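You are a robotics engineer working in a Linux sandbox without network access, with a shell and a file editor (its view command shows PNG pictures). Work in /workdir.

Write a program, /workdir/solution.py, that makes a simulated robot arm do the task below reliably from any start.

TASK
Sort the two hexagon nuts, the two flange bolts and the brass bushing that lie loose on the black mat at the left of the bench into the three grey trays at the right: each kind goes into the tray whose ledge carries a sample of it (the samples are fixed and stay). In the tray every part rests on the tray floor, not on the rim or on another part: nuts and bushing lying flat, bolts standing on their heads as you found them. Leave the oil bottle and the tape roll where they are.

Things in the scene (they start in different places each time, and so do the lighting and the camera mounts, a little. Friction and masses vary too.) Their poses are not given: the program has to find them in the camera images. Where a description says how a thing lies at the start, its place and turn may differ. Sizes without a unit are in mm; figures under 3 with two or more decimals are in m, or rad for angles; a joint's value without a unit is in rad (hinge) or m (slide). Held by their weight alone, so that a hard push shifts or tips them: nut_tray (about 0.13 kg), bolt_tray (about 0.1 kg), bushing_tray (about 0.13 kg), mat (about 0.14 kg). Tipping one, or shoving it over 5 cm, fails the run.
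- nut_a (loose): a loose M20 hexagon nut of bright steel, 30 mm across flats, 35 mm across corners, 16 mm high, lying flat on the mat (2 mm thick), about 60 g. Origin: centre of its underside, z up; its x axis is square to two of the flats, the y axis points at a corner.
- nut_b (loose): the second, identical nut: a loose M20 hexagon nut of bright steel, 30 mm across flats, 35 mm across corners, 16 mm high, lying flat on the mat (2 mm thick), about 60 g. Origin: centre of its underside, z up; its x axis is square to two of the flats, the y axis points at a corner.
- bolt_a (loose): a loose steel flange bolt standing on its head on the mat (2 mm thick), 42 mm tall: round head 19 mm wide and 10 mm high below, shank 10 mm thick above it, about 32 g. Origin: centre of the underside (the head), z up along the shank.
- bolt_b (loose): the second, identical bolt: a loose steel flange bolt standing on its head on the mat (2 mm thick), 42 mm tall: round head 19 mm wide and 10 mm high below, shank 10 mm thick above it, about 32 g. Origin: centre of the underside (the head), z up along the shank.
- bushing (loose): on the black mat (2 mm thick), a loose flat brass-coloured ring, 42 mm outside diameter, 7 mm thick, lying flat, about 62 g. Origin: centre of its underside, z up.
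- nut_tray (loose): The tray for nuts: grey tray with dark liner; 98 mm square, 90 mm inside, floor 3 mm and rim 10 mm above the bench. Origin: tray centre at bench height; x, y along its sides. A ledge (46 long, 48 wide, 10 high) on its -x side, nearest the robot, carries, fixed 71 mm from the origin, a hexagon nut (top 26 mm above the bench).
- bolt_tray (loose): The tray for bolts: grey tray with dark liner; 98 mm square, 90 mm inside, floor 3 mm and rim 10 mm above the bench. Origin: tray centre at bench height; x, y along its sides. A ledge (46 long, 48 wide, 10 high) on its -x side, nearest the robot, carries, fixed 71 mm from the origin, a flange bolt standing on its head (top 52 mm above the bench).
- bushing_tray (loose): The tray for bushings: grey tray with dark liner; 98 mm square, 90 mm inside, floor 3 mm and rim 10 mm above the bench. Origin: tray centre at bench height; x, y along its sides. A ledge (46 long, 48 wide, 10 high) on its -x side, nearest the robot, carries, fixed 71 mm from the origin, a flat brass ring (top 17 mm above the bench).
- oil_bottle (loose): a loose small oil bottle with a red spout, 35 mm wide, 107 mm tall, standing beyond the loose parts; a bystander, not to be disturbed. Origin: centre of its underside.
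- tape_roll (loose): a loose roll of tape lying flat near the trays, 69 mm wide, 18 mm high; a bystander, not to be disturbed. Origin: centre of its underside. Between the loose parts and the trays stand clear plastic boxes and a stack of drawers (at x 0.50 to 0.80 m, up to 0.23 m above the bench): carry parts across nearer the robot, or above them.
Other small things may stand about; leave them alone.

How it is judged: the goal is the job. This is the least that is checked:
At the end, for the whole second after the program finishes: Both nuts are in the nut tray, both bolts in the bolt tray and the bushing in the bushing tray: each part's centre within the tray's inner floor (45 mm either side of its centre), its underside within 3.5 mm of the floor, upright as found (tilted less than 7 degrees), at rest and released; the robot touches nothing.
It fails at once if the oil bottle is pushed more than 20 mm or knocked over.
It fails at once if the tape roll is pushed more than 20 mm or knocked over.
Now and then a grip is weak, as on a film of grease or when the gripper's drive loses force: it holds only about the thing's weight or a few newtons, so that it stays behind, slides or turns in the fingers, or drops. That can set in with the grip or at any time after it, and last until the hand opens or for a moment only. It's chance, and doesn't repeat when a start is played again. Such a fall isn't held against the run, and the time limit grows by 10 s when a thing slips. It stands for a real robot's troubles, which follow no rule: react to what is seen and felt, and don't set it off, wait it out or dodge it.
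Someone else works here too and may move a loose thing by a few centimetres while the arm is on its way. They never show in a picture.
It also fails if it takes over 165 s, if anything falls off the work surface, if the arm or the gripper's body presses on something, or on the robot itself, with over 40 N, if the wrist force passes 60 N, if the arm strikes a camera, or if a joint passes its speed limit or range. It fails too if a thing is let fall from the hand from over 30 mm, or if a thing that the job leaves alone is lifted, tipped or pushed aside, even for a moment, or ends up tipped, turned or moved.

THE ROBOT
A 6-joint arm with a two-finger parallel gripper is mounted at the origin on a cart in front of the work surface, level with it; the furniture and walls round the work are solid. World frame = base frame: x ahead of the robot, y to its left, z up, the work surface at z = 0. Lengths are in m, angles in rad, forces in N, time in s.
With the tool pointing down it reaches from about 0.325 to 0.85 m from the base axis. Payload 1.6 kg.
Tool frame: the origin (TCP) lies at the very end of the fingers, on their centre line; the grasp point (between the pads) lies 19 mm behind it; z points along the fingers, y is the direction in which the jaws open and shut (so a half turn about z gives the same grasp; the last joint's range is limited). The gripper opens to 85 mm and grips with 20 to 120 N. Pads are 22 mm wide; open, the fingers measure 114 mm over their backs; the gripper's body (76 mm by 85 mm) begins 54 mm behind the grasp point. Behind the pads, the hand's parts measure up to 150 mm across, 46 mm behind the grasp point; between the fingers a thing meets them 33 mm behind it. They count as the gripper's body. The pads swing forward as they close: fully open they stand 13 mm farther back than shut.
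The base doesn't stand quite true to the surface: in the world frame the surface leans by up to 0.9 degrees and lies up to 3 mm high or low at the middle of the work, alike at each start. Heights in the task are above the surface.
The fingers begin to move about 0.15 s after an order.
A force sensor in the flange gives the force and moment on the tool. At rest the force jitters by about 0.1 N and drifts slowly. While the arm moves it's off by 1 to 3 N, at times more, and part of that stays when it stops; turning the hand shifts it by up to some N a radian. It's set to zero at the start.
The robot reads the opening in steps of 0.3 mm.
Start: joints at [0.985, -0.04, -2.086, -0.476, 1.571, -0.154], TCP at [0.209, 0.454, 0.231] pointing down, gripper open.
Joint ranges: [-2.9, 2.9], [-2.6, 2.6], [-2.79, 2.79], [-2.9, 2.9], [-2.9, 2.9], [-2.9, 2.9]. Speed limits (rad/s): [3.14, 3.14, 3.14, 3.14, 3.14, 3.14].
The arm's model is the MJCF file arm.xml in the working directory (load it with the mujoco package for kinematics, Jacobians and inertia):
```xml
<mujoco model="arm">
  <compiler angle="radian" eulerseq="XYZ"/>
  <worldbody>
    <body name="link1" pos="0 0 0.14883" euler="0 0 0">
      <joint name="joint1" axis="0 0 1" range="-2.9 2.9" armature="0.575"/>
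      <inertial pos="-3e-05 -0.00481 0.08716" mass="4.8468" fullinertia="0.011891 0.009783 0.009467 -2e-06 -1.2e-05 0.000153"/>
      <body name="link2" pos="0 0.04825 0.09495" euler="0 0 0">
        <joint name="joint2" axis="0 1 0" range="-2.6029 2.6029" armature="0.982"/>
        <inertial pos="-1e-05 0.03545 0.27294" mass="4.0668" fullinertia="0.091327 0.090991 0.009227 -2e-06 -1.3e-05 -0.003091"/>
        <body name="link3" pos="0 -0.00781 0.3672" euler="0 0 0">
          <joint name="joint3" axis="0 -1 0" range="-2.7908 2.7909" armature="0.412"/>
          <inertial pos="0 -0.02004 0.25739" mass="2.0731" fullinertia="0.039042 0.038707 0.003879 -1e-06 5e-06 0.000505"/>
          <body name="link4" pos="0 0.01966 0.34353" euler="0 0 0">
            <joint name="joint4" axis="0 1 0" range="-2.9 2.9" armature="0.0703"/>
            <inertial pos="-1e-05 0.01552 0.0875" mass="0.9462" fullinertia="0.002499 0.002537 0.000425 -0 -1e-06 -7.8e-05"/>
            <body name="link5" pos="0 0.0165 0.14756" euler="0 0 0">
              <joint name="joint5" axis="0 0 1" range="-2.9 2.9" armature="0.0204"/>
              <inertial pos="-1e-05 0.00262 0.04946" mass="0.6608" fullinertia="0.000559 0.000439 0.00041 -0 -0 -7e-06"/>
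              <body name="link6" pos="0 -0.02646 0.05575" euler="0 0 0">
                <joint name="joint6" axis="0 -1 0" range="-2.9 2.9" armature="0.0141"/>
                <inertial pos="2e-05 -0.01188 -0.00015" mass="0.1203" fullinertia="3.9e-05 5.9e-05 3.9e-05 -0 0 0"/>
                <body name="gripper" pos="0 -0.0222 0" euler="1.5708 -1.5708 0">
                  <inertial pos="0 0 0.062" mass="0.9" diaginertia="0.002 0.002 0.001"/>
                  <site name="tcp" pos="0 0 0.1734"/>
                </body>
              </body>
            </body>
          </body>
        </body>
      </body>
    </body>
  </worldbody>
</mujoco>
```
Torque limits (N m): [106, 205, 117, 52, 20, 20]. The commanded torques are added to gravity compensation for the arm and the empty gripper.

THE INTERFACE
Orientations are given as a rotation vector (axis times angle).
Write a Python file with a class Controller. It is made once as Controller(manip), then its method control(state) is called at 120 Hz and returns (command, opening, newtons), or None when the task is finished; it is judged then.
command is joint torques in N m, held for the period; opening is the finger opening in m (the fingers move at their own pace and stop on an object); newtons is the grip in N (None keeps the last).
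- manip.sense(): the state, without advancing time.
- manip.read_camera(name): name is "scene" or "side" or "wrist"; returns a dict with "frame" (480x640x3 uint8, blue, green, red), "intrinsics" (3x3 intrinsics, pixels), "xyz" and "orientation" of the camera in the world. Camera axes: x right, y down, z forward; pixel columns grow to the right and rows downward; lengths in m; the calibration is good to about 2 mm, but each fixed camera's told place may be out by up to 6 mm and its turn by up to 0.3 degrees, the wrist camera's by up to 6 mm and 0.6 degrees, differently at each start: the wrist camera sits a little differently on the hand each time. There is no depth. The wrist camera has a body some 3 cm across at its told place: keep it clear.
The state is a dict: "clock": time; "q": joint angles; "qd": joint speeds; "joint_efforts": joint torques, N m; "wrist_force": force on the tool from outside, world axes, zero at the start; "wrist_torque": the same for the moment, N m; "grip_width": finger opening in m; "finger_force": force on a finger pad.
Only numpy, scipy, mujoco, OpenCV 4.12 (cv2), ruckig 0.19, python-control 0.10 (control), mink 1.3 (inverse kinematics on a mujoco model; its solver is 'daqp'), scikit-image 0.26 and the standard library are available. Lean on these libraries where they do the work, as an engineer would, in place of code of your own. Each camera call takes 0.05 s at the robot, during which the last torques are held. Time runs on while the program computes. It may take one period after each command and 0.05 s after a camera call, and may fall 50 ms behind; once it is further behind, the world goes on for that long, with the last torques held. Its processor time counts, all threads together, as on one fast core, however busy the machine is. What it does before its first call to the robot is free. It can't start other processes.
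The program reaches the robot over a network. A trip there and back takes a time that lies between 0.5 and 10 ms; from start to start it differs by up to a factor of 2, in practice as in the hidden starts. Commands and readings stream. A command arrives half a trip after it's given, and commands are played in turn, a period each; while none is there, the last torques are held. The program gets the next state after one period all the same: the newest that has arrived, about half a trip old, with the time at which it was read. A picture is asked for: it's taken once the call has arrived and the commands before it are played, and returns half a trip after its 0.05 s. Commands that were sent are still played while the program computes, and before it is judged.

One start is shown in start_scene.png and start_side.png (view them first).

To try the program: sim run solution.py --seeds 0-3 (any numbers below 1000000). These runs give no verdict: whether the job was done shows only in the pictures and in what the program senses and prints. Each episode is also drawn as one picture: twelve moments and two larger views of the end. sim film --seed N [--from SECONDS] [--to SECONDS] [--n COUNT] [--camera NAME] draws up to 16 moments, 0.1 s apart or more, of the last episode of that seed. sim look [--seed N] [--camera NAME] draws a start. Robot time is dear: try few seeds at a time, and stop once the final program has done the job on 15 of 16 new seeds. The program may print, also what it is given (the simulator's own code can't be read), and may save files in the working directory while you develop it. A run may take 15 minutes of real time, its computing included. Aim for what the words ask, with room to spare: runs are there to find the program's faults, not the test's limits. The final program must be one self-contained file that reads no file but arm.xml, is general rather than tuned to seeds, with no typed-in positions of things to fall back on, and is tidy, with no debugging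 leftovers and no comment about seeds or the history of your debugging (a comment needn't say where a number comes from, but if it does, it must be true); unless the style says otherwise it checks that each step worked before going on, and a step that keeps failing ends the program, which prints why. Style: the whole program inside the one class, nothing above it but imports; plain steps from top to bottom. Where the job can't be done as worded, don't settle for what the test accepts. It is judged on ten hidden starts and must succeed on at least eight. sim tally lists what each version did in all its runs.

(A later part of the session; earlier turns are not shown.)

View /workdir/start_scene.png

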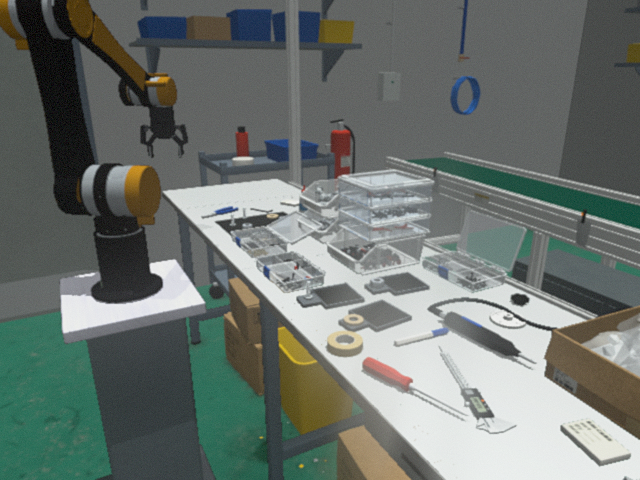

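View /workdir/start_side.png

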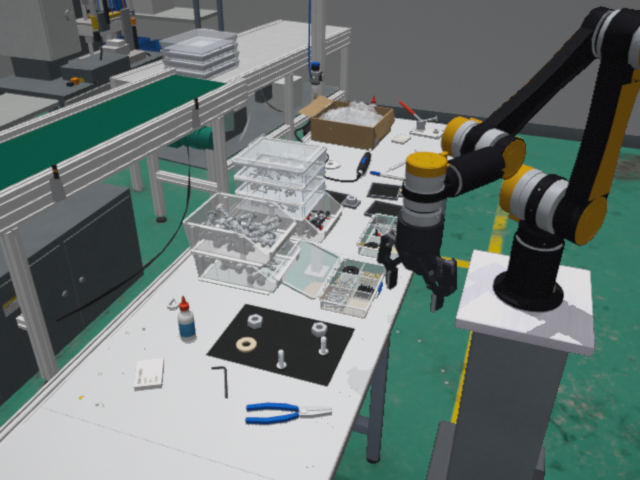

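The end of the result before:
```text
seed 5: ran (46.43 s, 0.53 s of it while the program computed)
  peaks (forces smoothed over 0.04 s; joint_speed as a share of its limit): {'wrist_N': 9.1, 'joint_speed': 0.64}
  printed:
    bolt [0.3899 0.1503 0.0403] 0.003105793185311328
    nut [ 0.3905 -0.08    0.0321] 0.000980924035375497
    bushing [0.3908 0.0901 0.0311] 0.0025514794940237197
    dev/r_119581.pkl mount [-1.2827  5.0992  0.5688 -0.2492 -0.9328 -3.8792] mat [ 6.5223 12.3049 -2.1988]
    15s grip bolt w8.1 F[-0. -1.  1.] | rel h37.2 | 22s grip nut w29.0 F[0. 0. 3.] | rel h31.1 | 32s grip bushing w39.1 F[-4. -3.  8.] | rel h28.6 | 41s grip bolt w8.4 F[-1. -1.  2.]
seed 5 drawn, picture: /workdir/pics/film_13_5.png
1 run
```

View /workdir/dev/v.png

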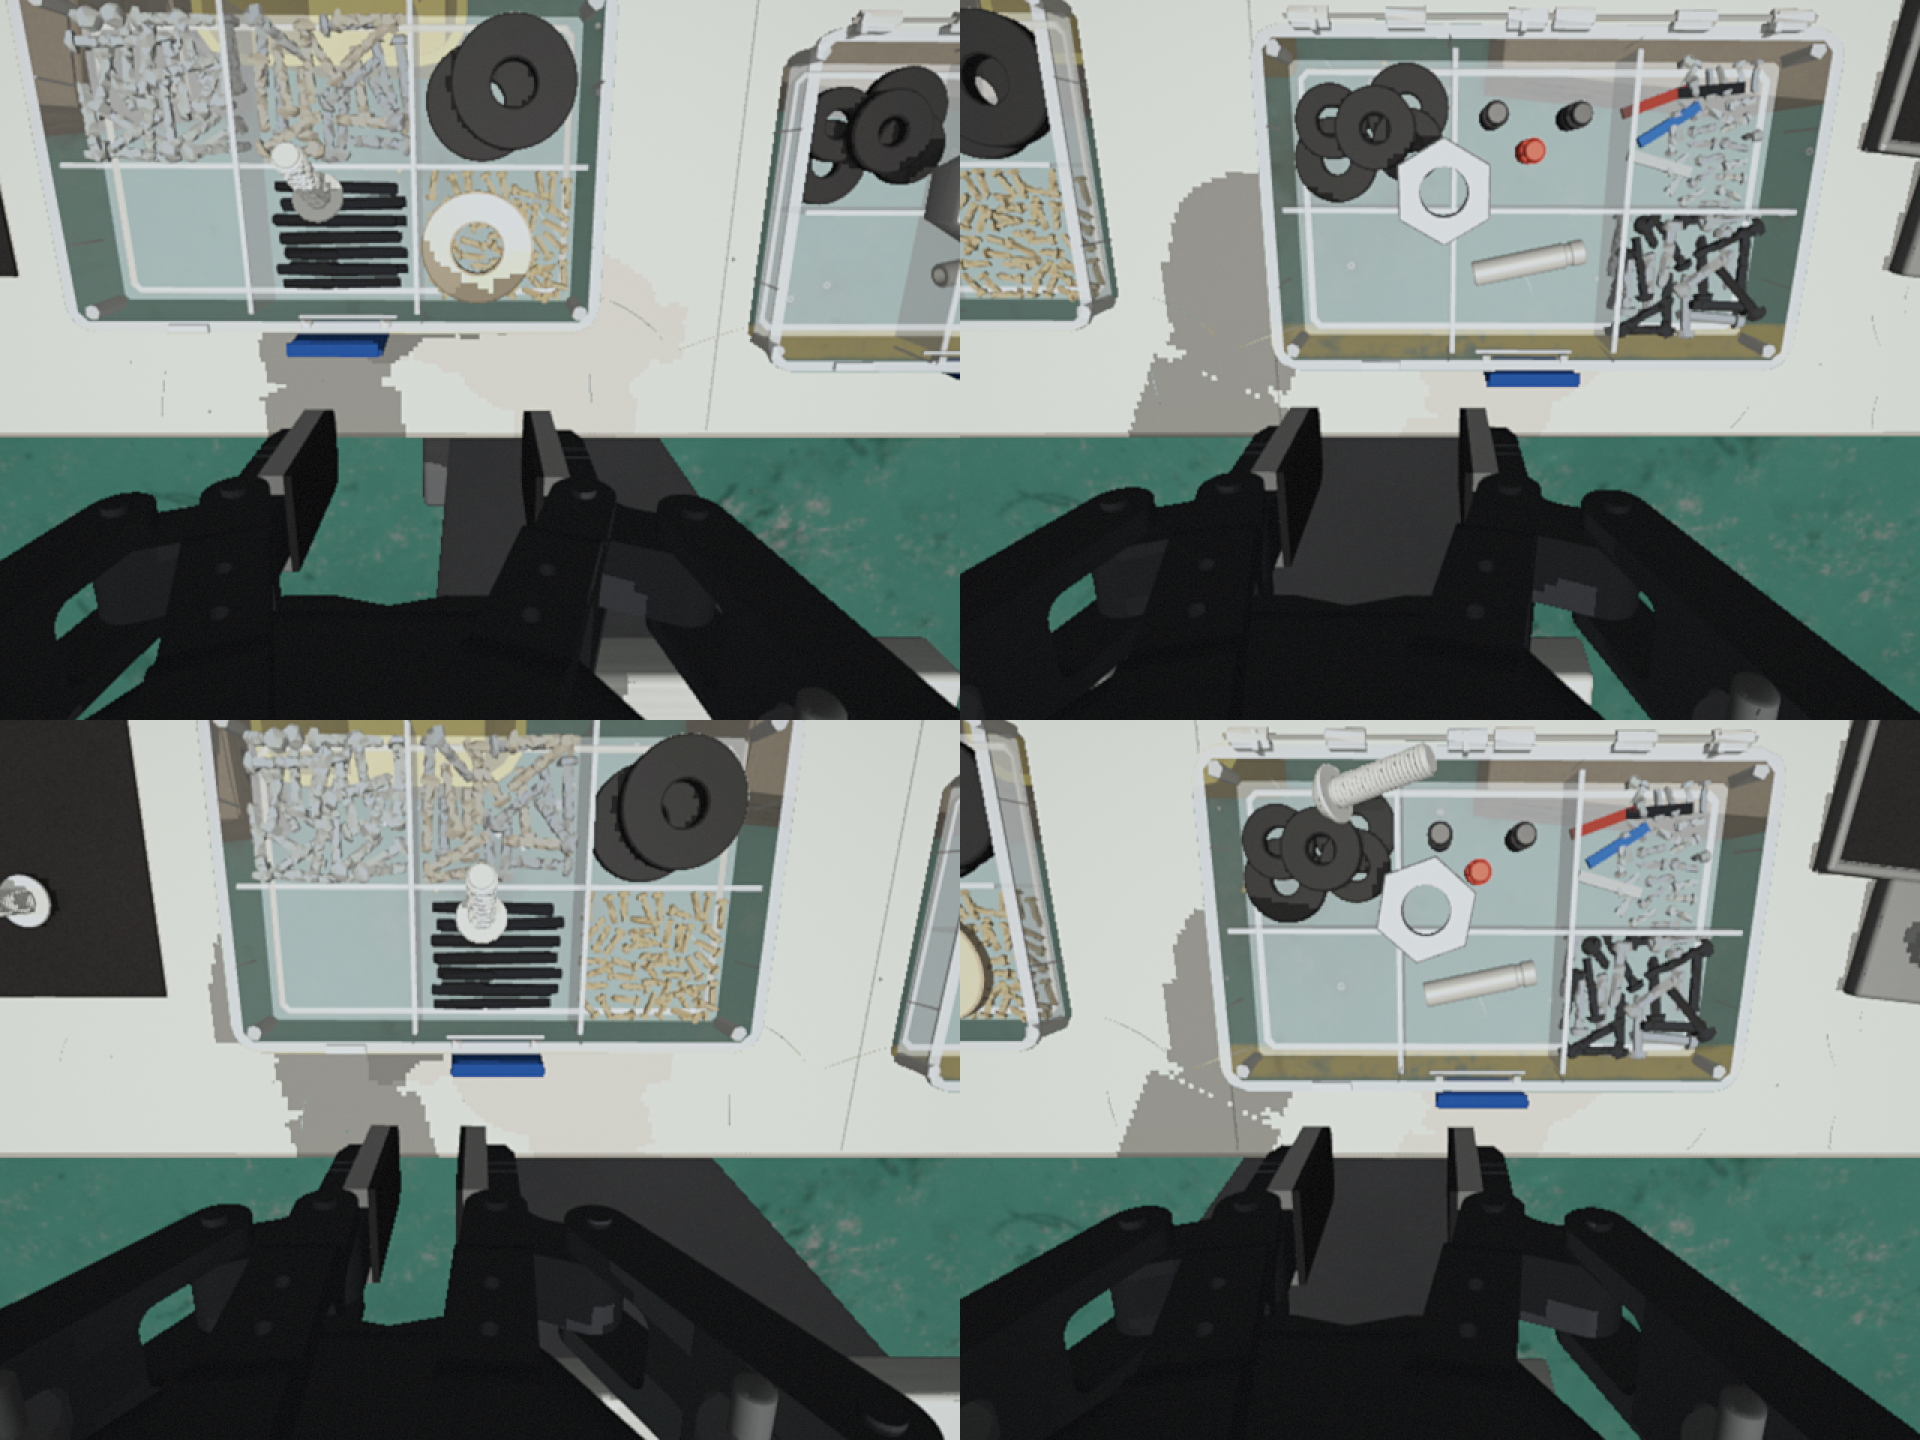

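```bash
cd /workdir; cat > dev/tune.py <<'E'
import sys,glob,pickle,time; sys.path[:0]=['.','dev']
from solution import *
np.set_printoptions(precision=2,suppress=True,linewidth=170)
Ds=[pickle.load(open(f,'rb')) for f in glob.glob('dev/r_*.pkl')]
c=Controller(None)
def V(v): return Record(grey=v['frame'].max(2).astype(np.float32),**v)
def loop(r,z,n=24):
    a=np.arange(n)*2*np.pi/n; return np.c_[r*np.cos(a),r*np.sin(a),np.full(n,z)]
def ev(name,**k):
    out=[]
    for D in Ds:
        c.mount,c.mat=D['mount'],D['mat']
        for i,f in D['finds']:
            if f['shape']==name and i>8:
                r=c.find(V(D['views'][i]),name,f['xy'],.008,**k)
                t=min(D['trays'].values(),key=lambda t:np.linalg.norm(t['xy']-f['xy'])) if name=='tray' else f
                out.append([r.score,np.linalg.norm(r.xy-t['xy'])*1e3])
    return np.percentile(out,[0,10,25,50,75,85,100],axis=0).T.ravel()
for z0,z1,r,rs in [(0,10,9.5,5),(7,10,9.5,5),(5,8,9.5,5),(3,6,9.5,5),(4,7,9.5,4.7),(8,10,9.5,4.7),(6,8,9.5,4.7)]:
    c.shapes['bolt'].solids=[np.vstack([loop(.006,0),loop(r/1e3,z0/1e3),loop(r/1e3,z1/1e3)]),np.vstack([loop(rs/1e3,.005),loop(rs/1e3,.042)])]
    print(z0,z1,r,rs,ev('bolt')[:7])
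for r in (8,8.5,9,9.5):
    c.shapes['nut'].loops=[loop(r/1e3,.016)]; c.shapes['bushing'].loops=[loop(r/1e3,.007)]; print(r,ev('nut')[:7],ev('bushing')[:7])
for h,z in [(0,0),(45,10),(45,3),(44,3),(43,3)]:
    c.shapes['tray'].loops=[np.array([[h,h,z],[-h,h,z],[-h,-h,z],[h,-h,z]])/1e3] if h else []
    print(h,z,ev('tray',lift=0))
E
python3 dev/tune.py; python3 -c "
import cv2
cv2.imwrite('dev/v.png',cv2.resize(cv2.imread('dev/box4.png')[0:100,210:340],None,fx=7,fy=7,interpolation=cv2.INTER_CUBIC))"
```

View /workdir/dev/v.png

```text
0 10 9.5 5 [0.04 0.17 0.52 0.67 0.75 0.76 0.78]
7 10 9.5 5 [0.05 0.17 0.7  0.74 0.76 0.77 0.78]
5 8 9.5 5 [0.05 0.17 0.69 0.74 0.76 0.78 0.79]
3 6 9.5 5 [0.05 0.17 0.64 0.73 0.77 0.78 0.79]
4 7 9.5 4.7 [0.05 0.18 0.68 0.75 0.77 0.78 0.79]
8 10 9.5 4.7 [0.05 0.18 0.69 0.73 0.75 0.77 0.78]
6 8 9.5 4.7 [0.05 0.18 0.72 0.75 0.77 0.78 0.79]
8 [0.63 0.65 0.68 0.72 0.74 0.75 0.76] [0.6  0.62 0.62 0.63 0.63 0.65 0.66]
8.5 [0.57 0.58 0.6  0.63 0.65 0.65 0.66] [0.64 0.65 0.66 0.69 0.7  0.71 0.74]
9 [0.48 0.5  0.51 0.54 0.55 0.56 0.57] [0.69 0.7  0.72 0.76 0.78 0.78 0.8 ]
9.5 [0.44 0.44 0.46 0.49 0.5  0.5  0.52] [0.7  0.71 0.73 0.75 0.77 0.78 0.78]
0 0 [0.19 0.33 0.4  0.46 0.52 0.54 0.6  0.   0.   0.   0.   0.98 1.39 6.93]
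45 10 [0.31 0.35 0.4  0.47 0.53 0.56 0.6  0.   0.   0.   0.54 0.98 0.98 3.1 ]
45 3 [0.3  0.32 0.37 0.46 0.48 0.5  0.53 0.   0.   0.98 0.98 1.39 1.63 2.94]
44 3 [0.33 0.36 0.42 0.49 0.53 0.54 0.58 0.   0.   0.   0.   0.98 0.98 2.19]
43 3 [0.32 0.36 0.4  0.49 0.52 0.54 0.59 0.   0.   0.   0.   0.98 1.39 2.19]
```

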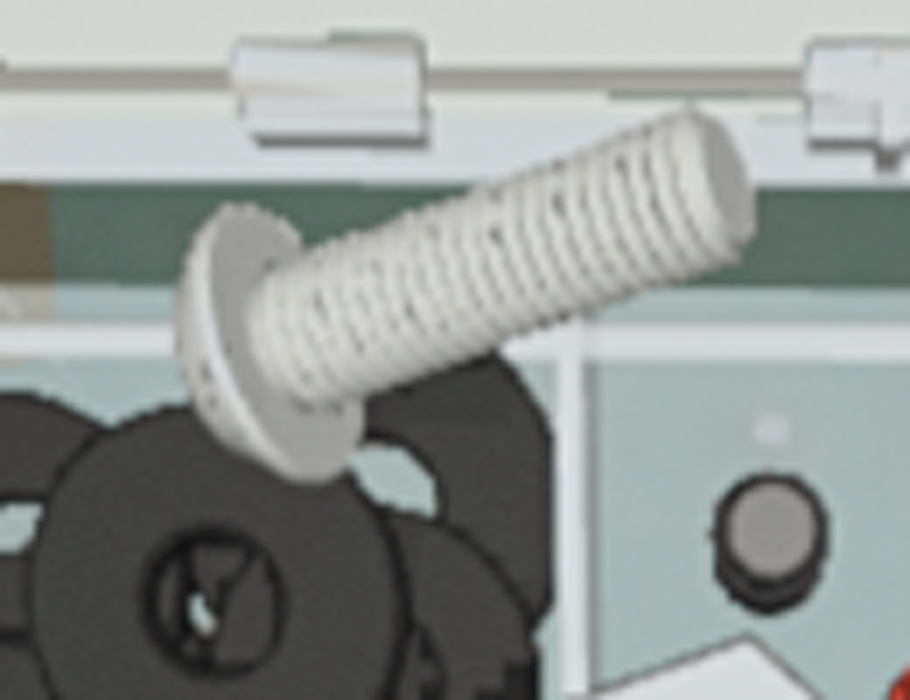

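```bash
cd /workdir; cp solution.py dev/v1.py; python3 - <<'E'
t=open('solution.py').read()
def rep(a,b):
    global t
    assert t.count(a)==1,(t.count(a),a); t=t.replace(a,b)
def span(a,b,new):
    global t
    i=t.index(a); j=t.index(b,i); t=t[:i]+new+t[j:]
rep("""    TRIES = 4
""","""    CLEAR_MATCH, FAIR_MATCH = 0.55, 0.33  # outline scores: surely the thing, probably the thing
    TRIES = 5
""")
rep("""        self.trays, self.parts = {}, []
""","""        self.trays, self.parts = {}, []
        self.stations = []  # hand poses with the picture taken there before any part was moved
""")
rep("self.held_width = self.lost_at = None\n        self.steps","self.held_width = self.lost_at = None\n        self.blocked_yaws = []\n        self.steps")
span("            while waiting :=","            print(\"All","""            yield from self.insist(self.sort_all, tries=3)
""")
span("        except self.Failed as why:\n            print(f\"Giving","    def find_work_areas",'''        except self.GaveUp as why:
            print(f"Giving up: {why}")
        yield from self.wait(0.1)

    def insist(self, step, *args, tries=TRIES):
        for _ in range(tries):
            try:
                return (yield from step(*args))
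            except self.Failed as why:
                reason = why
                print(f"{self.state['clock']:.1f} s, {step.__name__}: {why}")
        raise self.GaveUp(f"{step.__name__} keeps failing: {reason}")

''')
rep('''should have."""
''','''should have."""

    class GaveUp(Exception):
        """A step keeps failing."""
''')
rep("""        view = yield from self.look()
        self.parts = []
""","""        view = yield from self.look()
        self.parts, self.stations = [], [(self.pose, view)]
""")
rep("if part.score < 0.35:","if part.score < self.FAIR_MATCH:")
rep("""            yield from self.insist(self.find_trays)
""","""            yield from self.insist(self.picture_lane)
            yield from self.insist(self.find_trays)
""")
rep("""    def find_trays(self):""","""    def picture_lane(self):
        between = (self.mat[1] + self.tray_hints[:, 1].mean()) / 2
        yield from self.move(np.r_[self.LANE_X, between, 0.22, 0, 0, 0])
        self.stations.append((self.pose, (yield from self.look())))

    def find_trays(self):""")
rep("self.tray_hints.mean(0) - [0.09, 0], 0.28","self.tray_hints.mean(0) - [0.03, 0], 0.28")
span("        self.trays = {kind: trays[i]","    # ------------------------------------------------------------------ planning",'''        self.trays = {kind: trays[i] for kind, i in zip(self.COUNT, order)}
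        self.stations.append((self.pose, view))

    def sort_all(self):
        while waiting := [part for part in self.parts if not self.is_sorted(part)]:
            yield from self.insist(self.sort_part, max(waiting, key=self.ease))
        for kind in self.trays:
            yield from self.inspect(kind)
        if not all(map(self.is_sorted, self.parts)):
            raise self.Failed("a part is no longer upright in its tray")

    def sort_part(self, part):
        if not self.held_width:
            if part.lost:
                yield from self.search(part)
            if self.is_sorted(part):
                return
            if part.shape != part.kind:
                yield from self.lay_on_mat(part)
                yield from self.stand_up(part)
            yield from self.pick(part)
        yield from self.place(part)
        yield from self.inspect(part.kind)
        if not self.is_sorted(part):
            raise self.Failed(f"the {part.kind} is not upright on its tray's floor")

    def pick(self, part):
        """Look from above, hover over the part until it is seen to lie still, grip it and lift it."""
        shape = self.shapes[part.shape]
        self.opening = shape.width + 0.018
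        yield from self.travel(self.viewpoint(part.xy))
        view = yield from self.look()
        self.confirm(view, part)
        for other in self.parts:
            if other is not part and self.on_mat(other.xy) and np.linalg.norm(other.xy - part.xy) < 0.11:
                self.locate(view, other, self.CLEAR_MATCH)
        for _ in range(self.TRIES):
            before = part.xy
            yaw, _ = self.best_grasp(part)
            yield from self.move(np.r_[part.xy, part.z + 0.058, yaw, 0, 0])
            self.confirm((yield from self.look()), part)
            if np.linalg.norm(part.xy - before) < 0.003:
                break
        else:
            raise self.Failed(f"the {part.kind} does not stay in one place")
        grasp = np.r_[(before + part.xy) / 2, part.z + shape.grip_height, yaw, 0, 0]
        yield from self.reach_down(part, grasp)
        yield from self.grip(part)
        yield from self.rise(self.CARRY + shape.grip_height)
        self.check_grip(part)

    def reach_down(self, part, grasp):
        """Lower the open fingers round a part. Off the mat, feel for what it lies on."""
        shape = self.shapes[part.shape]
        swing = 0.013 * (self.opening**3 - shape.width**3) / 0.085**3  # of the pads, as they close
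        if self.on_mat(part.xy):
            touched = yield from self.move(grasp, speed=0.1, touch=10)
        else:
            touched = yield from self.move(grasp - [0, 0, swing + 0.006, 0, 0, 0], speed=0.035, touch=6)
        if touched:
            height = self.tcp()[0][2] + swing + 0.001
            if height > grasp[2] + shape.height / 2:
                self.blocked_yaws.append(grasp[3])
                raise self.Failed(f"the fingers met something beside the {part.kind}")
            grasp = np.r_[grasp[:2], height, grasp[3:]]
        yield from self.move(grasp)

    def grip(self, part):
        opening, self.opening = self.opening, 0.0
        yield from self.wait_for_fingers()
        width = self.state["grip_width"]
        if not -0.006 < width - self.shapes[part.shape].width < 0.002:
            yield from self.release(opening)
            raise self.Failed(f"the fingers closed to {width * 1000:.0f} mm on the {part.shape}")
        self.held_width, self.lost_at, self.blocked_yaws = width, None, []

    def check_grip(self, part):
        if self.lost_at is not None:
            part.xy, part.lost = self.lost_at[:2], True
            self.held_width = self.lost_at = None
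            raise self.Failed(f"the {part.kind} slipped out of the fingers")

    def place(self, part):
        """Hover over a free spot in the part's tray until the tray is seen to lie still, and set it down."""
        shape, tray = self.shapes[part.shape], self.trays[part.kind]
        for _ in range(self.TRIES):
            before = tray.xy
            spot, yaw = self.best_spot(part, tray)
            yield from self.travel(np.r_[spot, self.bench(spot) + self.CARRY + shape.grip_height, yaw, 0, 0])
            self.check_grip(part)
            if not self.locate_tray((yield from self.look()), tray):
                yield from self.inspect(part.kind)
            elif np.linalg.norm(tray.xy - before) < 0.005:
                break
        else:
            raise self.Failed(f"the {part.kind} tray does not stay in one place")
        spot = spot + (tray.xy - before) / 2
        yield from self.set_down(part, spot, self.bench(spot) + self.TRAY_FLOOR + shape.grip_height)

    def set_down(self, part, spot, z):
        """Lower the held part until it is felt to land, with the TCP at about z, and let go."""
        if not (yield from self.move(np.r_[spot, z + 0.008, self.pose[3:]], speed=0.06, touch=7)):
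            yield from self.move(np.r_[spot, z - 0.005, self.pose[3:]], speed=0.015, touch=4)
        self.check_grip(part)
        part.xy = spot
        yield from self.release(self.shapes[part.shape].width + 0.012)
        yield from self.rise(self.CARRY)

    def release(self, opening):
        self.opening, self.held_width = opening, None
        yield from self.wait_for_fingers()

    def inspect(self, kind):
        """Look into a tray from above and bring its place and its contents up to date."""
        tray = self.trays[kind]
        yield from self.travel(self.viewpoint(tray.xy))
        view = yield from self.look()
        if not self.locate_tray(view, tray):
            raise self.Failed(f"the {kind} tray is not to be seen")
        for part in self.parts:
            if self.room_in_tray(part.xy, tray) > 0:
                part.z = self.bench(part.xy) + self.TRAY_FLOOR
                part.lost = not self.locate(view, part, 0.45)

    # ------------------------------------------------------------------ dropped parts

    def search(self, part):
        """Find a lost part where the stations' pictures have changed, and measure it from close by."""
        self.opening = 0.085
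        others = [other for other in self.parts if other is not part and not other.lost]
        guesses = []
        for pose, before in sorted(self.stations, key=lambda station: abs(station[0][1] - part.xy[1])):
            yield from self.travel(pose)
            view = yield from self.look()
            for tray in self.trays.values():
                if abs(tray.xy[1] - pose[1]) < 0.15:
                    self.locate_tray(view, tray)
            changed = self.changes(before, view, pose[:2], part.xy)
            guesses += [self.find(view, name, pose[:2], 0.22, lift, others + self.samples(), changed)
                        for name in self.postures(part) for lift in (self.MAT_TOP, 0.025)]
            if max(guess.score for guess in guesses) > 0.45:
                break
        tried = []
        for guess in sorted(guesses, key=lambda guess: -guess.score):
            if guess.score > 0.15 and all(np.linalg.norm(guess.xy - xy) > 0.03 for xy in tried):
                tried.append(guess.xy)
                seen = yield from self.measure(part, guess.xy, others + self.samples())
                if seen.score > self.FAIR_MATCH:
                    vars(part).update(vars(seen))
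                    return
        raise self.Failed(f"the lost {part.kind} is not to be seen")

    def measure(self, part, xy, others):
        """The posture and place of a part near xy, and by two views the height of what it lies on."""
        views = []
        for side in (-0.05, 0.05):
            yield from self.travel(self.viewpoint(xy + [0, side]))
            views.append((yield from self.look()))
        eyes = [self.camera(view)[0] for view in views]
        fits = []
        for name in self.postures(part):
            first = max((self.find(views[0], name, xy, 0.025, lift, others) for lift in (0.002, 0.014, 0.026)),
                        key=lambda fit: fit.score)
            slope = (eyes[0][:2] - first.xy) / (eyes[0][2] - first.z - self.shapes[name].height / 2)
            for z in self.bench(xy) + np.arange(0, 0.035, 0.001):
                pair = [self.match(view, name, first.xy + slope * (z - first.z), 0, z, [first.yaw], 0.0005)
                        for view in views]
                pair[0].score = (pair[0].score + pair[1].score) / 2
                fits.append(pair[0])
        best = max(fits, key=lambda fit: fit.score)
        if self.on_mat(best.xy):
            best.z = self.bench(best.xy) + self.MAT_TOP
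        return best

    def lay_on_mat(self, part):
        """Bring a toppled part to a free place on the mat, lying square to the arm so the wrist can roll it up."""
        yield from self.pick(part)
        standing = [other.xy for other in self.parts if other is not part]
        spots = self.mat[:2] + np.array([[x, y] for x in (-0.06, -0.09, -0.03, 0, 0.03) for y in (0.04, 0.01)])
        spot = max(spots, key=lambda xy: min(0.12, np.linalg.norm(standing - xy, axis=1).min()))
        heading = np.arctan2(spot[1], spot[0]) - np.pi / 2
        yaw = heading + np.pi * (np.cos(self.pose[3] - part.yaw) < 0)
        yield from self.travel(np.r_[spot, self.bench(spot) + self.CARRY, yaw, 0, 0])
        self.check_grip(part)
        part.z = self.bench(spot) + self.MAT_TOP
        yield from self.set_down(part, spot, part.z + self.shapes[part.shape].grip_height)

    def stand_up(self, part):
        """Grip a toppled part with the hand leaning one way and set it down leaning the other way."""
        self.opening = self.shapes[part.shape].width + 0.022
        for _ in range(2 * self.TRIES):
            before = part.xy
            self.confirm((yield from self.look()), part)
            if np.linalg.norm(part.xy - before) < 0.001:
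                break
        yield from self.move(np.r_[part.xy, part.z + 0.06, part.yaw, np.radians(38), 0])
        if (yield from self.move(np.r_[part.xy, part.z + 0.009, self.pose[3:]], speed=0.05, touch=8)):
            raise self.Failed(f"the leaning hand met something beside the {part.shape}")
        yield from self.grip(part)
        yield from self.rise(0.05)
        yield from self.move(np.r_[self.pose[:4], np.radians(-56), 0])
        self.check_grip(part)
        yield from self.set_down(part, part.xy, part.z + self.shapes[part.kind].height / 2 + self.OFF_CENTRE)
        part.shape = part.kind

''')
rep("    GRIP_FORCE =","    OFF_CENTRE = 0.004  # a toppled part is gripped this far from its middle, towards its top\n    GRIP_FORCE =")
span("    def is_sorted","    def best_spot",'''    def samples(self):
        return [Record(shape=kind, xy=self.sample_place(tray)) for kind, tray in self.trays.items()]

    def neighbours(self, part):
        return [other for other in self.parts if other is not part and not other.lost] + self.samples()

    def postures(self, part):
        return [name for name, shape in self.shapes.items() if shape.kind == part.kind]

    def is_sorted(self, part):
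        return (not part.lost and part.shape == part.kind
                and self.room_in_tray(part.xy, self.trays[part.kind]) > self.shapes[part.kind].radius)

    def viewpoint(self, xy):
        """A hand pose within reach that has the wrist camera nearly straight above xy."""
        place = xy + [-0.05, 0.014]
        return np.r_[place * max(1, 0.35 / np.linalg.norm(place)), self.bench(xy) + 0.11, 0, 0, 0]

    def finger_room(self, part, xy, yaw):
        """Gap between the nearest other part and the fingers, opened round this part at xy."""
        half = np.array([0.012, self.shapes[part.shape].width / 2 + 0.024])
        return min(np.linalg.norm(np.maximum(np.abs(self.turned(other.xy - xy, -yaw)) - half, 0))
                   - self.shapes[other.shape].radius for other in self.neighbours(part))

    def best_grasp(self, part):
        """The hand's yaw that best keeps clear of other parts, tray rims and what stands round the mat."""
        shape = self.shapes[part.shape]
        tips = np.array([[x, side * (shape.width / 2 + y)] for x in (-0.011, 0.011) for y in (0.003, 0.01, 0.017)
                         for side in (-1, 1)])
        knuckles_and_camera = np.array([[0, 0.07], [0, -0.07], [0.07, -0.02]])

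        def merit(yaw):
            overhang = self.beyond_mat(part.xy + self.turned(knuckles_and_camera, yaw)) * self.on_mat(part.xy)
            on_rims = sum(np.sum(np.abs(self.room_in_tray(part.xy + self.turned(tips, yaw), tray) + 0.002) < 0.004)
                          for tray in self.trays.values())
            blocked = sum(np.cos(yaw - other) ** 4 for other in self.blocked_yaws)
            return (min(self.finger_room(part, part.xy, yaw), 0.012) - np.maximum(overhang - 0.015, 0) @ [0.2, 0.2, 0.05]
                    - 0.003 * on_rims - 0.02 * blocked - 0.001 * abs(yaw))

        yaws = part.yaw % shape.grasp_step + shape.grasp_step * np.arange(-12, 13)
        away_from_boxes = np.copysign(1.1, part.xy[1])
        yaw = max(yaws[np.abs(yaws - away_from_boxes) < 1.6], key=merit)
        return yaw, merit(yaw)

    def ease(self, part):
        """Parts with room round them go first, and of those the flat ones."""
        return min(self.best_grasp(part)[1], 0.005), -self.shapes[part.kind].height, -part.xy[0]

''')
rep("""        if self.COUNT[shape.kind] > 1:
            taken = any(other is not part and self.room_in_tray(other.xy, tray) > 0 for other in self.parts)
            favourite[0] = -0.021 if taken else 0.021
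""","""        inside = [other for other in self.neighbours(part) if self.room_in_tray(other.xy, tray) > -0.01]
        if self.COUNT[part.kind] > 1:
            favourite[0] = -0.021 if inside else 0.021
""")
rep("""self.shapes[other.shape].radius
                    for other in self.parts if other is not part]""","self.shapes[other.shape].radius for other in inside]")
rep("""            room = min(0.005, *gaps, self.finger_room(part, xy, yaw),""","""            room = min(0.005, *gaps, self.finger_room(part, xy, yaw) if inside else 1,""")
rep("""        others = [other for other in self.parts if other is not part and not other.lost]
        guesses""","        guesses")
rep("lift, others + self.samples(), changed)","lift, self.neighbours(part), changed)")
rep("self.measure(part, guess.xy, others + self.samples())","self.measure(part, guess.xy)")
rep("def measure(self, part, xy, others)","def measure(self, part, xy)")
rep("        eyes = [self.camera(view)[0] for view in views]\n","        eye, others = self.camera(views[0])[0], self.neighbours(part)\n")
t=t.replace("eyes[0]","eye")
rep("""        for side in (-0.05, 0.05):
            yield from self.travel(self.viewpoint(xy + [0, side]))""","""        for aside in (0, np.copysign(0.1, xy[1])):
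            yield from self.travel(self.viewpoint(xy + [0, aside]))""")
span("    def make_shapes","    def look",'''    def make_shapes(self):
        """For each thing and posture: convex solids and holes that give its outline, and how to grip it."""
        def ring(radius, *heights, corners=24):
            angles = np.arange(corners) * 2 * np.pi / corners
            return np.array([[radius * np.cos(a), radius * np.sin(a), z] for z in heights for a in angles])

        def box(x0, x1, half, *heights):
            return np.array([[x, y, z] for z in heights for x, y in ((x0, -half), (x1, -half), (x1, half), (x0, half))])

        def toppled(solids, length, axis_height, droop):
            turn = Rotation.from_euler("zy", [90, 90 + droop], degrees=True)
            return [turn.apply(solid - [0, 0, length / 2 + self.OFF_CENTRE]) + [0, 0, axis_height] for solid in solids]

        nut = [ring(0.0173, 0, 0.016, corners=6)]
        bolt = [np.vstack([ring(0.005, 0), ring(0.0095, 0.0055, 0.0075)]), ring(0.0048, 0.005, 0.042)]
        tray = [box(-0.049, 0.049, 0.049, 0, self.TRAY_RIM), box(-0.095, -0.045, 0.024, 0, self.TRAY_RIM)]
        return {
            "nut": Record(kind="nut", solids=nut, holes=[ring(0.008, 0.016)],
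                          yaws=np.radians(np.arange(0, 60, 5)), height=0.016, radius=0.0175,
                          width=0.030, grip_height=0.002, grasp_step=np.pi / 3),
            "toppled nut": Record(kind="nut", solids=toppled(nut, 0.016, 0.015, 0), holes=[],
                                  yaws=np.radians(np.arange(-135, 45, 7.5)), height=0.030, radius=0.020,
                                  width=0.0346, grip_height=0.006, grasp_step=np.pi),
            "bushing": Record(kind="bushing", solids=[ring(0.021, 0, 0.007)], holes=[ring(0.009, 0.007)],
                              yaws=[0.0], height=0.007, radius=0.021,
                              width=0.042, grip_height=-0.0005, grasp_step=np.pi / 12),
            "bolt": Record(kind="bolt", solids=bolt, holes=[], yaws=[0.0], height=0.042, radius=0.012,
                           width=0.010, grip_height=0.013, grasp_step=np.pi / 12),
            "toppled bolt": Record(kind="bolt", solids=toppled(bolt, 0.042, 0.007, 7), holes=[],
                                   yaws=np.radians(np.arange(-180, 180, 7.5)), height=0.012, radius=0.022,
                                   width=0.010, grip_height=0.0015, grasp_step=np.pi),
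            "tray": Record(kind="tray", solids=tray, holes=[box(-0.044, 0.044, 0.044, self.TRAY_FLOOR)],
                           yaws=np.radians(np.arange(-32, 33, 4)), height=self.TRAY_RIM, radius=0.049),
        }

''')
rep("shape.loops","shape.holes")
span("    def match(","    def find(",'''    def match(self, view, name, centre, reach, z, yaws, step, allowed=None):
        """The best fit of a shape with its base at height z within a square round centre."""
        shape = self.shapes[name]
        best = Record(shape=name, kind=shape.kind, xy=centre, z=z, yaw=0.0, score=0.0, lost=False)
        shifts = int(np.ceil(reach / step))
        places = centre + step * (np.indices((2 * shifts + 1,) * 2).T - shifts).reshape(-1, 2)
        free = allowed(places) if allowed else True
        if not np.any(free):
            return best
        eye = self.camera(view)[0] - np.r_[centre, z]
        extent = max(np.linalg.norm(solid[:, :2], axis=1).max() for solid in shape.solids)
        half = int((extent + shape.height * np.abs(eye[:2]).max() / eye[2]) / step) + 4
        field = self.edge_field(view, centre - (half + shifts) * step, z + shape.height, 2 * (half + shifts) + 1, step)
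        for yaw in yaws:
            scores = cv2.matchTemplate(field, self.template(shape, eye, yaw, half, step), cv2.TM_CCORR).ravel() * free
            if scores.max() > best.score:
                best.xy, best.yaw, best.score = places[scores.argmax()], yaw, scores.max()
        return best

''')
rep("lift=0.0025, others","lift=MAT_TOP, others")
rep("""    # ------------------------------------------------------------------ moving
""",'''    def locate(self, view, part, least_score):
        """Update a part from a view: first where it was, then round about and in any posture."""
        lift, others = part.z - self.bench(part.xy), self.neighbours(part)
        seen = self.find(view, part.shape, part.xy, 0.006, lift, others)
        if seen.score < self.CLEAR_MATCH:
            on_dark = self.on_mat(part.xy) or any(self.room_in_tray(part.xy, tray) > 0 for tray in self.trays.values())
            rivals = [self.find(view, name, part.xy, 0.055 if on_dark else 0.015, lift, others) for name in self.postures(part)]
            seen = max([rival for rival in rivals if rival.score > seen.score + 0.08] or [seen], key=lambda fit: fit.score)
        if seen.score > least_score:
            vars(part).update(vars(seen))
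        return seen.score > least_score

    def confirm(self, view, part):
        posture = part.shape
        part.lost = not self.locate(view, part, 0.45 if self.beyond_mat(part.xy) < -0.02 else 0.25)
        if part.lost or part.shape != posture:
            raise self.Failed(f"the {posture} does not lie as it did")

    def locate_tray(self, view, tray):
        """Update a tray from a view; the parts in it go along."""
        seen = self.find(view, "tray", tray.xy, 0.06, lift=0)
        if seen.score < 0.25:
            return False
        for part in self.parts:
            if self.room_in_tray(part.xy, tray) > 0:
                part.xy = seen.xy + self.turned(part.xy - tray.xy, seen.yaw - tray.yaw)
        vars(tray).update(vars(seen))
        return True

    def changes(self, before, after, centre, suspect):
        """A test for places that lie near the suspect place or near a difference between two views."""
        size, step = 500, 0.001
        corner = centre - size * step / 2
        old, new = (self.top_view(view, np.float32(view.frame), corner, self.bench(centre) + 0.012, size, step)
                    for view in (before, after))
        new *= np.median(old[::4, ::4] / (new[::4, ::4] + 1))
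        slack = np.ones((3, 3))
        differs = np.maximum(new - cv2.dilate(old, slack), cv2.erode(old, slack) - new).max(2) > 14
        changed = cv2.blur(np.float32(differs), (31, 31)) > 0.04

        def test(places):
            column, row = np.clip((places - corner) / step, 0, size - 1).astype(int).T
            return changed[row, column] | (np.linalg.norm(places - suspect, axis=1) < 0.015)

        return test

    # ------------------------------------------------------------------ moving
''')
rep("""        yield from self.rise(self.CARRY - 0.015)
""","""        yield from self.rise(self.CARRY - 0.002)
""")
rep("self.pose[1]) > 0.25:","self.pose[1]) > 0.15:")
span('        """Follow a Bezier','        curve = BPoly','''        """Follow a Bezier curve to pose. With touch, stop and return True on that much upward force.

        The hand slows down while its grip feels weak, so that a part is not flung, and stops if the part is gone.
        """
''')
span("        limits = ruckig","    def wait(",'''        top_rate = min(2.0 / radians, speed / metres)
        timer, plan, step = ruckig.Ruckig(1, self.DT), ruckig.InputParameter(1), ruckig.OutputParameter(1)
        plan.current_position, plan.target_position = [0.0], [1.0]
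        plan.max_acceleration = [min(6.0 / radians, 1.5 / metres)]
        plan.max_jerk = [10 * plan.max_acceleration[0]]

        force = start_force = np.array(self.state["wrist_force"])
        result = ruckig.Result.Working
        while result == ruckig.Result.Working:
            weak = self.held_width and self.state["finger_force"] < self.GRIP_FORCE / 2
            plan.max_velocity = [top_rate * (0.3 if weak else 1)]
            if self.held_width and self.lost_at is not None:
                plan.control_interface = ruckig.ControlInterface.Velocity
            result = timer.update(plan, step)
            step.pass_to_input(plan)
            s, rate, gain = step.new_position[0], step.new_velocity[0], step.new_acceleration[0]
            self.pose, self.q_goal = curve(s), path(s)
            yield self.servo(path(s, 1) * rate, path(s, 2) * rate**2 + path(s, 1) * gain)
            force = force + 0.4 * (self.state["wrist_force"] - force)
            if touch and force[2] - start_force[2] > touch:
                return True
            if np.linalg.norm(force) > np.linalg.norm(start_force) + 25:
                raise self.Failed("the hand bumped into something")
        return False

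''')
open('solution.py','w').write(t)
w=open('dev/wrap.py').read()
w=w.replace("name='dev/r_%d.pkl'%(abs(s.views[0]['xyz'][0])*1e6)","name='dev/r_%d.pkl'%(abs(s.views[0]['xyz'][0])*1e6); L=np.array(s.log); k=(L[:,16]>0)&(L[:,14]<20); print('weak at',L[1:,0][k[1:]&~k[:-1]].round(1))")
w+='''    def search(s,part):
        yield from Base.search(s,part)
        print('  found %s at %s lift %.1f score %.2f t=%.1f'%(part.shape,part.xy,(part.z-s.bench(part.xy))*1e3,part.score,s.state['clock']))
'''
open('dev/wrap.py','w').write(w)
E
cat > dev/x2.py <<'E'

W=Controller
class Controller(W):
    """fault injection: open the fingers during some carries"""
    plan=None; n=0; trig=None; until=-1
    def place(s,part):
        if s.plan is None:
            s.rng=np.random.default_rng(int(abs(s.views[0]['xyz'][0])*1e6)); s.plan=['bolt',s.rng.choice(['nut','bushing'])]
        if part.kind in s.plan:
            s.plan.remove(part.kind); s.trig=s.rng.uniform(s.trays[part.kind].xy[1]+.03,part.xy[1])
        yield from W.place(s,part)
    def command(s,tq):
        if s.trig is not None and s.pose[1]<s.trig:
            print('INJECT at y=%.2f t=%.1f'%(s.trig,s.state['clock'])); s.trig=None; s.until=s.state['clock']+.25; s.w=s.state['grip_width']+.006
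        return tq,(s.w if s.state['clock']<s.until else s.opening),s.GRIP_FORCE
E
rm dev/r_*; time dev/go 6-9 dev/x2.py
```

```text
seed 6: ran (87.04 s, 4.17 s of it while the program computed)
  peaks (forces smoothed over 0.04 s; joint_speed as a share of its limit): {'wrist_N': 7.04, 'joint_speed': 0.64}
  printed:
    INJECT at y=-0.31 t=18.3
    19.1 s, sort_part: the bushing slipped out of the fingers
      found bushing at [ 0.4737 -0.4349] lift 4.0 score 0.74 t=22.3
    29.1 s, sort_part: the nut slipped out of the fingers
      found nut at [0.4955 0.3283] lift 2.0 score 0.71 t=34.0
    INJECT at y=-0.23 t=64.6
    65.3 s, sort_part: the bolt slipped out of the fingers
      found toppled bolt at [ 0.4688 -0.3199] lift 4.0 score 0.61 t=69.2
    73.2 s, sort_part: the fingers met something beside the bolt
    77.3 s, sort_part: the fingers met something beside the bolt
    81.5 s, sort_part: the fingers met something beside the bolt
    85.6 s, sort_part: the fingers met something beside the bolt
    Giving up: sort_part keeps failing: the fingers met something beside the bolt
    weak at [18.5 28.8 62.7 64.8]
    dev/r_93988.pkl mount [-1.7807 -0.7458  6.3456  2.827   1.436   3.0659] mat [ 6.4361 12.4803 -2.952 ]
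    16s grip bushing w39.1 F[-0. -0.  2.] | 29s grip nut w29.0 F[-0. -0.  2.] | 39s grip nut w29.0 F[-0.  1.  2.] | rel h6.4 | 51s grip nut w29.0 F[0. 1. 2.] | rel h6.5 | 63s grip bolt w8.4 F[-1.  1.  2.]
    bushing [ -7.8 -16.7] 0.74; nut [21.  -0.7] 0.76; nut [-20.3  -0.7] 0.74; toppled bolt [ 31.4 -33. ] 0.65; bolt [ -1.5 661.3] 0.73; 
seed 7: ran (93.86 s, 12.39 s of it while the program computed)
  peaks (forces smoothed over 0.04 s; joint_speed as a share of its limit): {'wrist_N': 12.68, 'joint_speed': 0.64}
  printed:
    INJECT at y=0.38 t=29.0
    29.7 s, sort_part: the nut slipped out of the fingers
      found nut at [0.3782 0.3158] lift 2.0 score 0.67 t=34.8
    50.6 s, sort_part: the nut slipped out of the fingers
      found nut at [0.508  0.3362] lift 2.0 score 0.68 t=55.6
    68.0 s, sort_part: the bolt does not lie as it did
      found toppled bolt at [0.4429 0.2513] lift 2.0 score 0.34 t=80.2
    83.3 s, sort_part: the fingers met something beside the bolt
    86.3 s, sort_part: the fingers met something beside the bolt
    89.4 s, sort_part: the fingers met something beside the bolt
    92.5 s, sort_part: the fingers met something beside the bolt
    Giving up: sort_part keeps failing: the fingers met something beside the bolt
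    weak at [29.2 50.3 60.5]
    dev/r_92747.pkl mount [ 3.1202  0.5944  3.7836  6.0831 -6.052   5.9145] mat [ 6.5094 12.5839 -2.8495]
    16s grip bushing w39.1 F[-2. -0.  5.] | rel h4.0 | 28s grip nut w29.0 F[-0. -0.  3.] | 38s grip nut w29.2 F[-2. -0.  8.] | rel h6.4 | 50s grip nut w29.2 F[-1. -1.  3.] | 59s grip nut w29.2 F[-1. -1.  3.] | rel h11.2
    bushing [ 1.7 -0.8] 0.78; nut [-20.2  -1.1] 0.71; nut [21.5 -0.7] 0.75; bolt [141.5 735.5] 0.55; toppled bolt [  0.3 668.8] 0.30; 
seed 8: ran (56.28 s, 4.4 s of it while the program computed)
  peaks (forces smoothed over 0.04 s; joint_speed as a share of its limit): {'wrist_N': 12.33, 'joint_speed': 0.64}; upsets: ['nut_tray was moved 16 mm at 18.2 s']
  printed:
    28.3 s, sort_part: the nut slipped out of the fingers
      found nut at [0.3995 0.3224] lift 2.0 score 0.71 t=32.5
    INJECT at y=0.16 t=37.5
    38.2 s, sort_part: the nut slipped out of the fingers
      found nut at [ 0.4104 -0.0524] lift 19.0 score 0.60 t=42.6
    46.3 s, sort_part: the fingers met something beside the nut
    50.2 s, sort_part: the fingers met something beside the nut
    54.9 s, sort_part: the fingers met something beside the nut
    Giving up: sort_part keeps failing: the fingers met something beside the nut
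    weak at [28.  37.7]
    dev/r_119593.pkl mount [ 2.7566 -1.1948  3.125   1.8074 -5.1048 -5.14  ] mat [ 6.3137 13.2824 -3.1077]
    16s grip bushing w38.9 F[-1.  0.  4.] | rel h4.6 | 28s grip nut w29.2 F[ 0. -0.  6.] | 36s grip nut w29.2 F[-1.  0.  5.]
    bushing [-0.3 -0. ] 0.77; nut [-26.2 239.8] 0.53; nut [135.4 677.9] 0.72; bolt [-248.7  707.3] 0.73; bolt [-58.7 633.5] 0.62; 
seed 9: stopped at 165.01 s: out of time (165.01 s, 29.74 s of it while the program computed)
  peaks (forces smoothed over 0.04 s; joint_speed as a share of its limit): {'wrist_N': 5.95, 'joint_speed': 0.64}; upsets: ['nut_tray was moved 22 mm at 19.9 s']
  printed:
    INJECT at y=-0.15 t=31.0
    31.7 s, sort_part: the nut slipped out of the fingers
      found toppled nut at [0.2855 0.2471] lift 30.9 score 0.37 t=64.4
    65.8 s, sort_part: the toppled nut does not lie as it did
    96.1 s, sort_part: the lost nut is not to be seen
    122.2 s, sort_part: the lost nut is not to be seen
    164.3 s, sort_part: the lost nut is not to be seen
    Giving up: sort_part keeps failing: the lost nut is not to be seen
seed 6 drawn, picture: /workdir/pics/film_17_6.png
seed 7 drawn, picture: /workdir/pics/film_17_7.png
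seed 8 drawn, picture: /workdir/pics/film_17_8.png
seed 9 drawn, picture: /workdir/pics/film_17_9.png
4 run

real	9m56.196s
user	0m0.062s
sys	0m0.013s
```

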